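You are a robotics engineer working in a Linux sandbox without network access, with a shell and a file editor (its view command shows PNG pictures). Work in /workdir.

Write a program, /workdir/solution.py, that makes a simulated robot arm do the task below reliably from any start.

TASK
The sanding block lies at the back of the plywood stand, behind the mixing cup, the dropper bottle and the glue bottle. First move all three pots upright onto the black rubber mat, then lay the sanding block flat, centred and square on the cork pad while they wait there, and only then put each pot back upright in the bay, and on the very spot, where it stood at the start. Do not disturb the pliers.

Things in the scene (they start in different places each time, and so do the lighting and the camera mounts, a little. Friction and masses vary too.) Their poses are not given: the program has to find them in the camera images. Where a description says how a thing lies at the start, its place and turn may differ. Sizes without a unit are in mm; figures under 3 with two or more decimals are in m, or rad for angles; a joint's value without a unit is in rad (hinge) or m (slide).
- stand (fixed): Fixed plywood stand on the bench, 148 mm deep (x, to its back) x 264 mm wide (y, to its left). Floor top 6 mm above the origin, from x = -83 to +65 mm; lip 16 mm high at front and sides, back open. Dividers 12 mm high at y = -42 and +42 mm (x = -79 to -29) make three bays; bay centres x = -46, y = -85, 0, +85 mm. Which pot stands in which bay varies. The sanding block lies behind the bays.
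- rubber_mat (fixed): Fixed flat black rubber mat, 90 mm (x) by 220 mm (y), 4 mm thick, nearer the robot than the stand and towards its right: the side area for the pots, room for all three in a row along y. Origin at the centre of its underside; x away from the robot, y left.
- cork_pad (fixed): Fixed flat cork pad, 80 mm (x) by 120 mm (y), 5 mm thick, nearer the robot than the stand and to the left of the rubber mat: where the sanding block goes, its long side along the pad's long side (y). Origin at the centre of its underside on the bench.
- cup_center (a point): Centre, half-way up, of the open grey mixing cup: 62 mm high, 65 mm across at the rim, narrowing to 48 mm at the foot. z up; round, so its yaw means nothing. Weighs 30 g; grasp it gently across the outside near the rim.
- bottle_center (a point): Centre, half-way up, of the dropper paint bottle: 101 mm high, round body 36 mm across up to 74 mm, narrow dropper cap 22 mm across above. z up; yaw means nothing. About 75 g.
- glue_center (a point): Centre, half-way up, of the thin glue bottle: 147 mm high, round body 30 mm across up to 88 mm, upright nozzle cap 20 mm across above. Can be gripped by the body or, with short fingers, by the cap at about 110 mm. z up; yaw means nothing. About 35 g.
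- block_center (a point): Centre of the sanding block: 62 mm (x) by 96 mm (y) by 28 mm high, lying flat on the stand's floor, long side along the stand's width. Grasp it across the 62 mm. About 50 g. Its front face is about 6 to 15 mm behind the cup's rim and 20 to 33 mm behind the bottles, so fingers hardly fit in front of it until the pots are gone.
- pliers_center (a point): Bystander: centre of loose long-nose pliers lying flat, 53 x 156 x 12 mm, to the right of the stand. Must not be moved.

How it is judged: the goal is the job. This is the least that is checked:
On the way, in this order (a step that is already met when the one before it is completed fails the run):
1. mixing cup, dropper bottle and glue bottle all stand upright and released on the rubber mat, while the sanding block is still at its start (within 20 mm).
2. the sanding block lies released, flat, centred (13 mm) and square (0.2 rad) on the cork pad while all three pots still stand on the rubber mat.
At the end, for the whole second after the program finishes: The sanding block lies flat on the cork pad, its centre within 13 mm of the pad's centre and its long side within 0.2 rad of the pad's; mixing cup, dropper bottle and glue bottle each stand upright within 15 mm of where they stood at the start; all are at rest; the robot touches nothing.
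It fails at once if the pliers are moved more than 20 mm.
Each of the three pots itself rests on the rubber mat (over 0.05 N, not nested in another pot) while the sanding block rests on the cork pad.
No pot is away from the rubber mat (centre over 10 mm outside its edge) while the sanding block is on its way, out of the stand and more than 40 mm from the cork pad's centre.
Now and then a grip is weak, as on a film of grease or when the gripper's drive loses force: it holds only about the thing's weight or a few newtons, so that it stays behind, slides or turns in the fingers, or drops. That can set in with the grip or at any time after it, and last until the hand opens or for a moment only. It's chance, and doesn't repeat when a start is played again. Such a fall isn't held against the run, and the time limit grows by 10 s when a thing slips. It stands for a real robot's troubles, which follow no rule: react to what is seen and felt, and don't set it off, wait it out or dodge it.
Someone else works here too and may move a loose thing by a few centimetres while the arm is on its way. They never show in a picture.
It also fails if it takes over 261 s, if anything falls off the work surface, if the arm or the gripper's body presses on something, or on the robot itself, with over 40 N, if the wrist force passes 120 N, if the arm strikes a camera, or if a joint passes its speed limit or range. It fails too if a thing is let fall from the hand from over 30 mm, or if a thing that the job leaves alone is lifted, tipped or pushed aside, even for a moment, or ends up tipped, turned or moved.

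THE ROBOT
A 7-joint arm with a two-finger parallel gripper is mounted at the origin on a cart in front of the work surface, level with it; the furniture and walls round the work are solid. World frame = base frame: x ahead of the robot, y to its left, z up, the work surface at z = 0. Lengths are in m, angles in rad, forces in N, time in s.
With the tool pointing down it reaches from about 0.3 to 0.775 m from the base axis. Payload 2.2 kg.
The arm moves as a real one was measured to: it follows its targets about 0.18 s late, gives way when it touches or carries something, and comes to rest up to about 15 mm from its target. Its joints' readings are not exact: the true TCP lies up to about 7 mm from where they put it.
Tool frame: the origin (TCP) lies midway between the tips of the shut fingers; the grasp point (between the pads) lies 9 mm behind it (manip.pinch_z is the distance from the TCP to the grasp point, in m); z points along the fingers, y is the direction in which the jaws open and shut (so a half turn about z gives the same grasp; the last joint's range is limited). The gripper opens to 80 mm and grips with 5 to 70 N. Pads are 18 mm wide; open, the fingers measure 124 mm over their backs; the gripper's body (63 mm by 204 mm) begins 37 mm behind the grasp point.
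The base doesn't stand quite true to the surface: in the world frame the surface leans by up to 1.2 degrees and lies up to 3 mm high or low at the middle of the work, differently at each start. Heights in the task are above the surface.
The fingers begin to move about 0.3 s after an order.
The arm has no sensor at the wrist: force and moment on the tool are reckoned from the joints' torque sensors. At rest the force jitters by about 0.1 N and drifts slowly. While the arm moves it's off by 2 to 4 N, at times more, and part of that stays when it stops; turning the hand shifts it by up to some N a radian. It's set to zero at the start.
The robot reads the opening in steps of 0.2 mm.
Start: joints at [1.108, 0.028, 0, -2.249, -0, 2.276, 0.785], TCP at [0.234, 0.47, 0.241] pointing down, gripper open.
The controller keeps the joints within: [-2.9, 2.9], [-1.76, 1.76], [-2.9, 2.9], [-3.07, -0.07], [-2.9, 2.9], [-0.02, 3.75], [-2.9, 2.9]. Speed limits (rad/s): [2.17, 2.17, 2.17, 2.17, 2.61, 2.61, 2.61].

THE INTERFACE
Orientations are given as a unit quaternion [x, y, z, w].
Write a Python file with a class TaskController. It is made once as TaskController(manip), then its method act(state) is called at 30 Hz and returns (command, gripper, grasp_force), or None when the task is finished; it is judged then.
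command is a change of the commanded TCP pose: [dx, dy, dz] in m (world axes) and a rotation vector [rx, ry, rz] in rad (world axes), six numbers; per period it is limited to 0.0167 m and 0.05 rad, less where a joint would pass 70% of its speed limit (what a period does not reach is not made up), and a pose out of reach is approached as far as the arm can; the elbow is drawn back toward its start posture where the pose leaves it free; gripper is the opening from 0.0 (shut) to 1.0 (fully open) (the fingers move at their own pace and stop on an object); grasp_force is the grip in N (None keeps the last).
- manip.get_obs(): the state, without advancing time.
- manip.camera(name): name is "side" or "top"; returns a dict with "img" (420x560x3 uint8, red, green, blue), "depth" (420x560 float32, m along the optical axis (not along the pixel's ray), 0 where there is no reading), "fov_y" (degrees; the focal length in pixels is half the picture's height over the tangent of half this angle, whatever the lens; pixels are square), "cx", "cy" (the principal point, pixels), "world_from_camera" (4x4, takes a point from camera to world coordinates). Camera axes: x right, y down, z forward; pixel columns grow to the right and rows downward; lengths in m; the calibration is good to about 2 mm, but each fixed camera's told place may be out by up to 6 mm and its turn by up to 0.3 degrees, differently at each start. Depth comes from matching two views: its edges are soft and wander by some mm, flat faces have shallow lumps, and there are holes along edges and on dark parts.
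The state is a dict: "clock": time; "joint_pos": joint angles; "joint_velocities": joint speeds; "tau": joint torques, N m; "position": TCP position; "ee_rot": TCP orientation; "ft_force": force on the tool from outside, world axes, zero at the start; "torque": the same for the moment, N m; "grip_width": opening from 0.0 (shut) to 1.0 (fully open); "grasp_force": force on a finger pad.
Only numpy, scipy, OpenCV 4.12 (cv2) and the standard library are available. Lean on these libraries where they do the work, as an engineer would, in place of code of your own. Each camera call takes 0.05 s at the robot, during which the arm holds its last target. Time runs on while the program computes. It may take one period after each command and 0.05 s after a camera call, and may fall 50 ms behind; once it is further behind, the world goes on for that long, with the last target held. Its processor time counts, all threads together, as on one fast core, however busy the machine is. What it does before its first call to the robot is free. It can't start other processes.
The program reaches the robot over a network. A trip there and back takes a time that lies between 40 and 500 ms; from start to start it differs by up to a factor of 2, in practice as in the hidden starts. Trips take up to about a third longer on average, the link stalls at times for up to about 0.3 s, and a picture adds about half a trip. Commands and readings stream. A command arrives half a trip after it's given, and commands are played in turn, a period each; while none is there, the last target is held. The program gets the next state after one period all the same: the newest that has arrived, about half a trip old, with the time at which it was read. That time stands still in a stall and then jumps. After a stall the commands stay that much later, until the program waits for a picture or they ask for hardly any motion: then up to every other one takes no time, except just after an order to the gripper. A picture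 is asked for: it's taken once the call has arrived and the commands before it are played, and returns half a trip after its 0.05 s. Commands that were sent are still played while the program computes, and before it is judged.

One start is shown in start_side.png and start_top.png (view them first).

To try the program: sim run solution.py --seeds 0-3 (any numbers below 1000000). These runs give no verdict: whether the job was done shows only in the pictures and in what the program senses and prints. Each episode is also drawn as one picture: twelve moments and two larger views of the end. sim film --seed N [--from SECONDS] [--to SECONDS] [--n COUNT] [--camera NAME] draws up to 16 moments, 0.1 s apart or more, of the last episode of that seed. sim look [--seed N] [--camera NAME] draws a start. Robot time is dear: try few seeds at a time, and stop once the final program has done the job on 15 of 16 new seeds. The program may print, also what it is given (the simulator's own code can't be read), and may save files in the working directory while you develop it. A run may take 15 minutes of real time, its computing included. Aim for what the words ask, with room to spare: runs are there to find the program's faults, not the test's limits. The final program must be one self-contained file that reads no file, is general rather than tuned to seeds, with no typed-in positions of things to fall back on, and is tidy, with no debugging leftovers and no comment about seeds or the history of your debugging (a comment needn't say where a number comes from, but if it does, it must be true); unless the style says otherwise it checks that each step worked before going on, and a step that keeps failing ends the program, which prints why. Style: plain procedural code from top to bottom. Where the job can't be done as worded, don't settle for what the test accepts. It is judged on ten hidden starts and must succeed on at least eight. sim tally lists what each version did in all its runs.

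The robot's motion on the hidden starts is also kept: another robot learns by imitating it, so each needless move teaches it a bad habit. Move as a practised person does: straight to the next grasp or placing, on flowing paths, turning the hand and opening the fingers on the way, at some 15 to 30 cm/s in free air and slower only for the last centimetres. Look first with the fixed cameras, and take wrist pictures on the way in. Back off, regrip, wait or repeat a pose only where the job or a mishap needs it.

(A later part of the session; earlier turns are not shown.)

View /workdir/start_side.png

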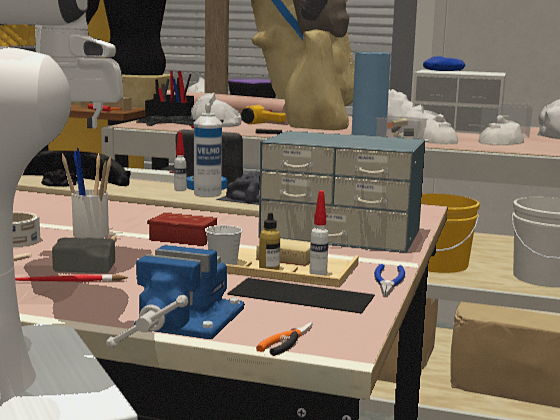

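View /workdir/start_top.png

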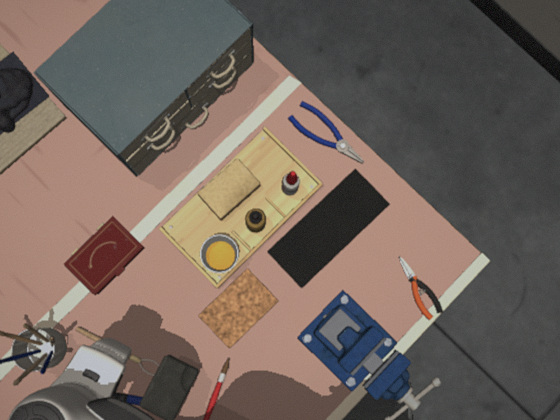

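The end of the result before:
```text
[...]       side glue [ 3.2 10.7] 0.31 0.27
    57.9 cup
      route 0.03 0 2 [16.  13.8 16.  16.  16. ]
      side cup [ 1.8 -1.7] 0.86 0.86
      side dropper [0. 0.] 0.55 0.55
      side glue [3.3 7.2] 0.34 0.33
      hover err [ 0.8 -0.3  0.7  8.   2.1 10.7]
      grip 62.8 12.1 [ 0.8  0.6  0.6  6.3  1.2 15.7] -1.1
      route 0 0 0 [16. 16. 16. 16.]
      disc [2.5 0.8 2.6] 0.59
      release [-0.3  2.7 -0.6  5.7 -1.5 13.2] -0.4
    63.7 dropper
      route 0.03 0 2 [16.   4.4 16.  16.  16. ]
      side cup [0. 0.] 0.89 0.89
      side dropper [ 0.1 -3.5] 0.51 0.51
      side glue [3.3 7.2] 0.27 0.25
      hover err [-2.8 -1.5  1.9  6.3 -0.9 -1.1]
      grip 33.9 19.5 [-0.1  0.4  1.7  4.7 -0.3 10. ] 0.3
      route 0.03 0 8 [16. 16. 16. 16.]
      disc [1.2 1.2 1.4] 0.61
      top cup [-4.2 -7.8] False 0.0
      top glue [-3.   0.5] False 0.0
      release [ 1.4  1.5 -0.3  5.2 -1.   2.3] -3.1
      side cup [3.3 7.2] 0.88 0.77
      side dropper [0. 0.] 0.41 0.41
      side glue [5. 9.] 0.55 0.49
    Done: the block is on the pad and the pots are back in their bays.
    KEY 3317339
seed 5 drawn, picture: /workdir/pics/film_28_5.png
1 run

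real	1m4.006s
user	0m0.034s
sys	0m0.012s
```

View /workdir/pics/film_28_5.png

```bash
cd /workdir; cat > sv.py <<'E'
import sys,pickle,cv2,numpy as np
log,pics=pickle.load(open(f'data/run{sys.argv[1]}.pkl','rb'))
ims=[]
for n,c,st,k,j in pics:
    if len(sys.argv)>2 and not float(sys.argv[2])<=st['clock']<=float(sys.argv[3]): continue
    im=c['img'][...,::-1]; im=im[120:320,180:400] if n=='side' else im[80:360,120:428]
    im=cv2.resize(im,(440,400),interpolation=2); cv2.putText(im,'%.1f'%st['clock'],(5,20),0,.7,(0,255,0),2); ims.append(im)
ims=ims[:20]
while len(ims)%5: ims.append(ims[0]*0)
cv2.imwrite('pics/sv.png',np.vstack([np.hstack(ims[i:i+5]) for i in range(0,len(ims),5)]))
E
python3 sv.py 5
```

View /workdir/pics/sv.png

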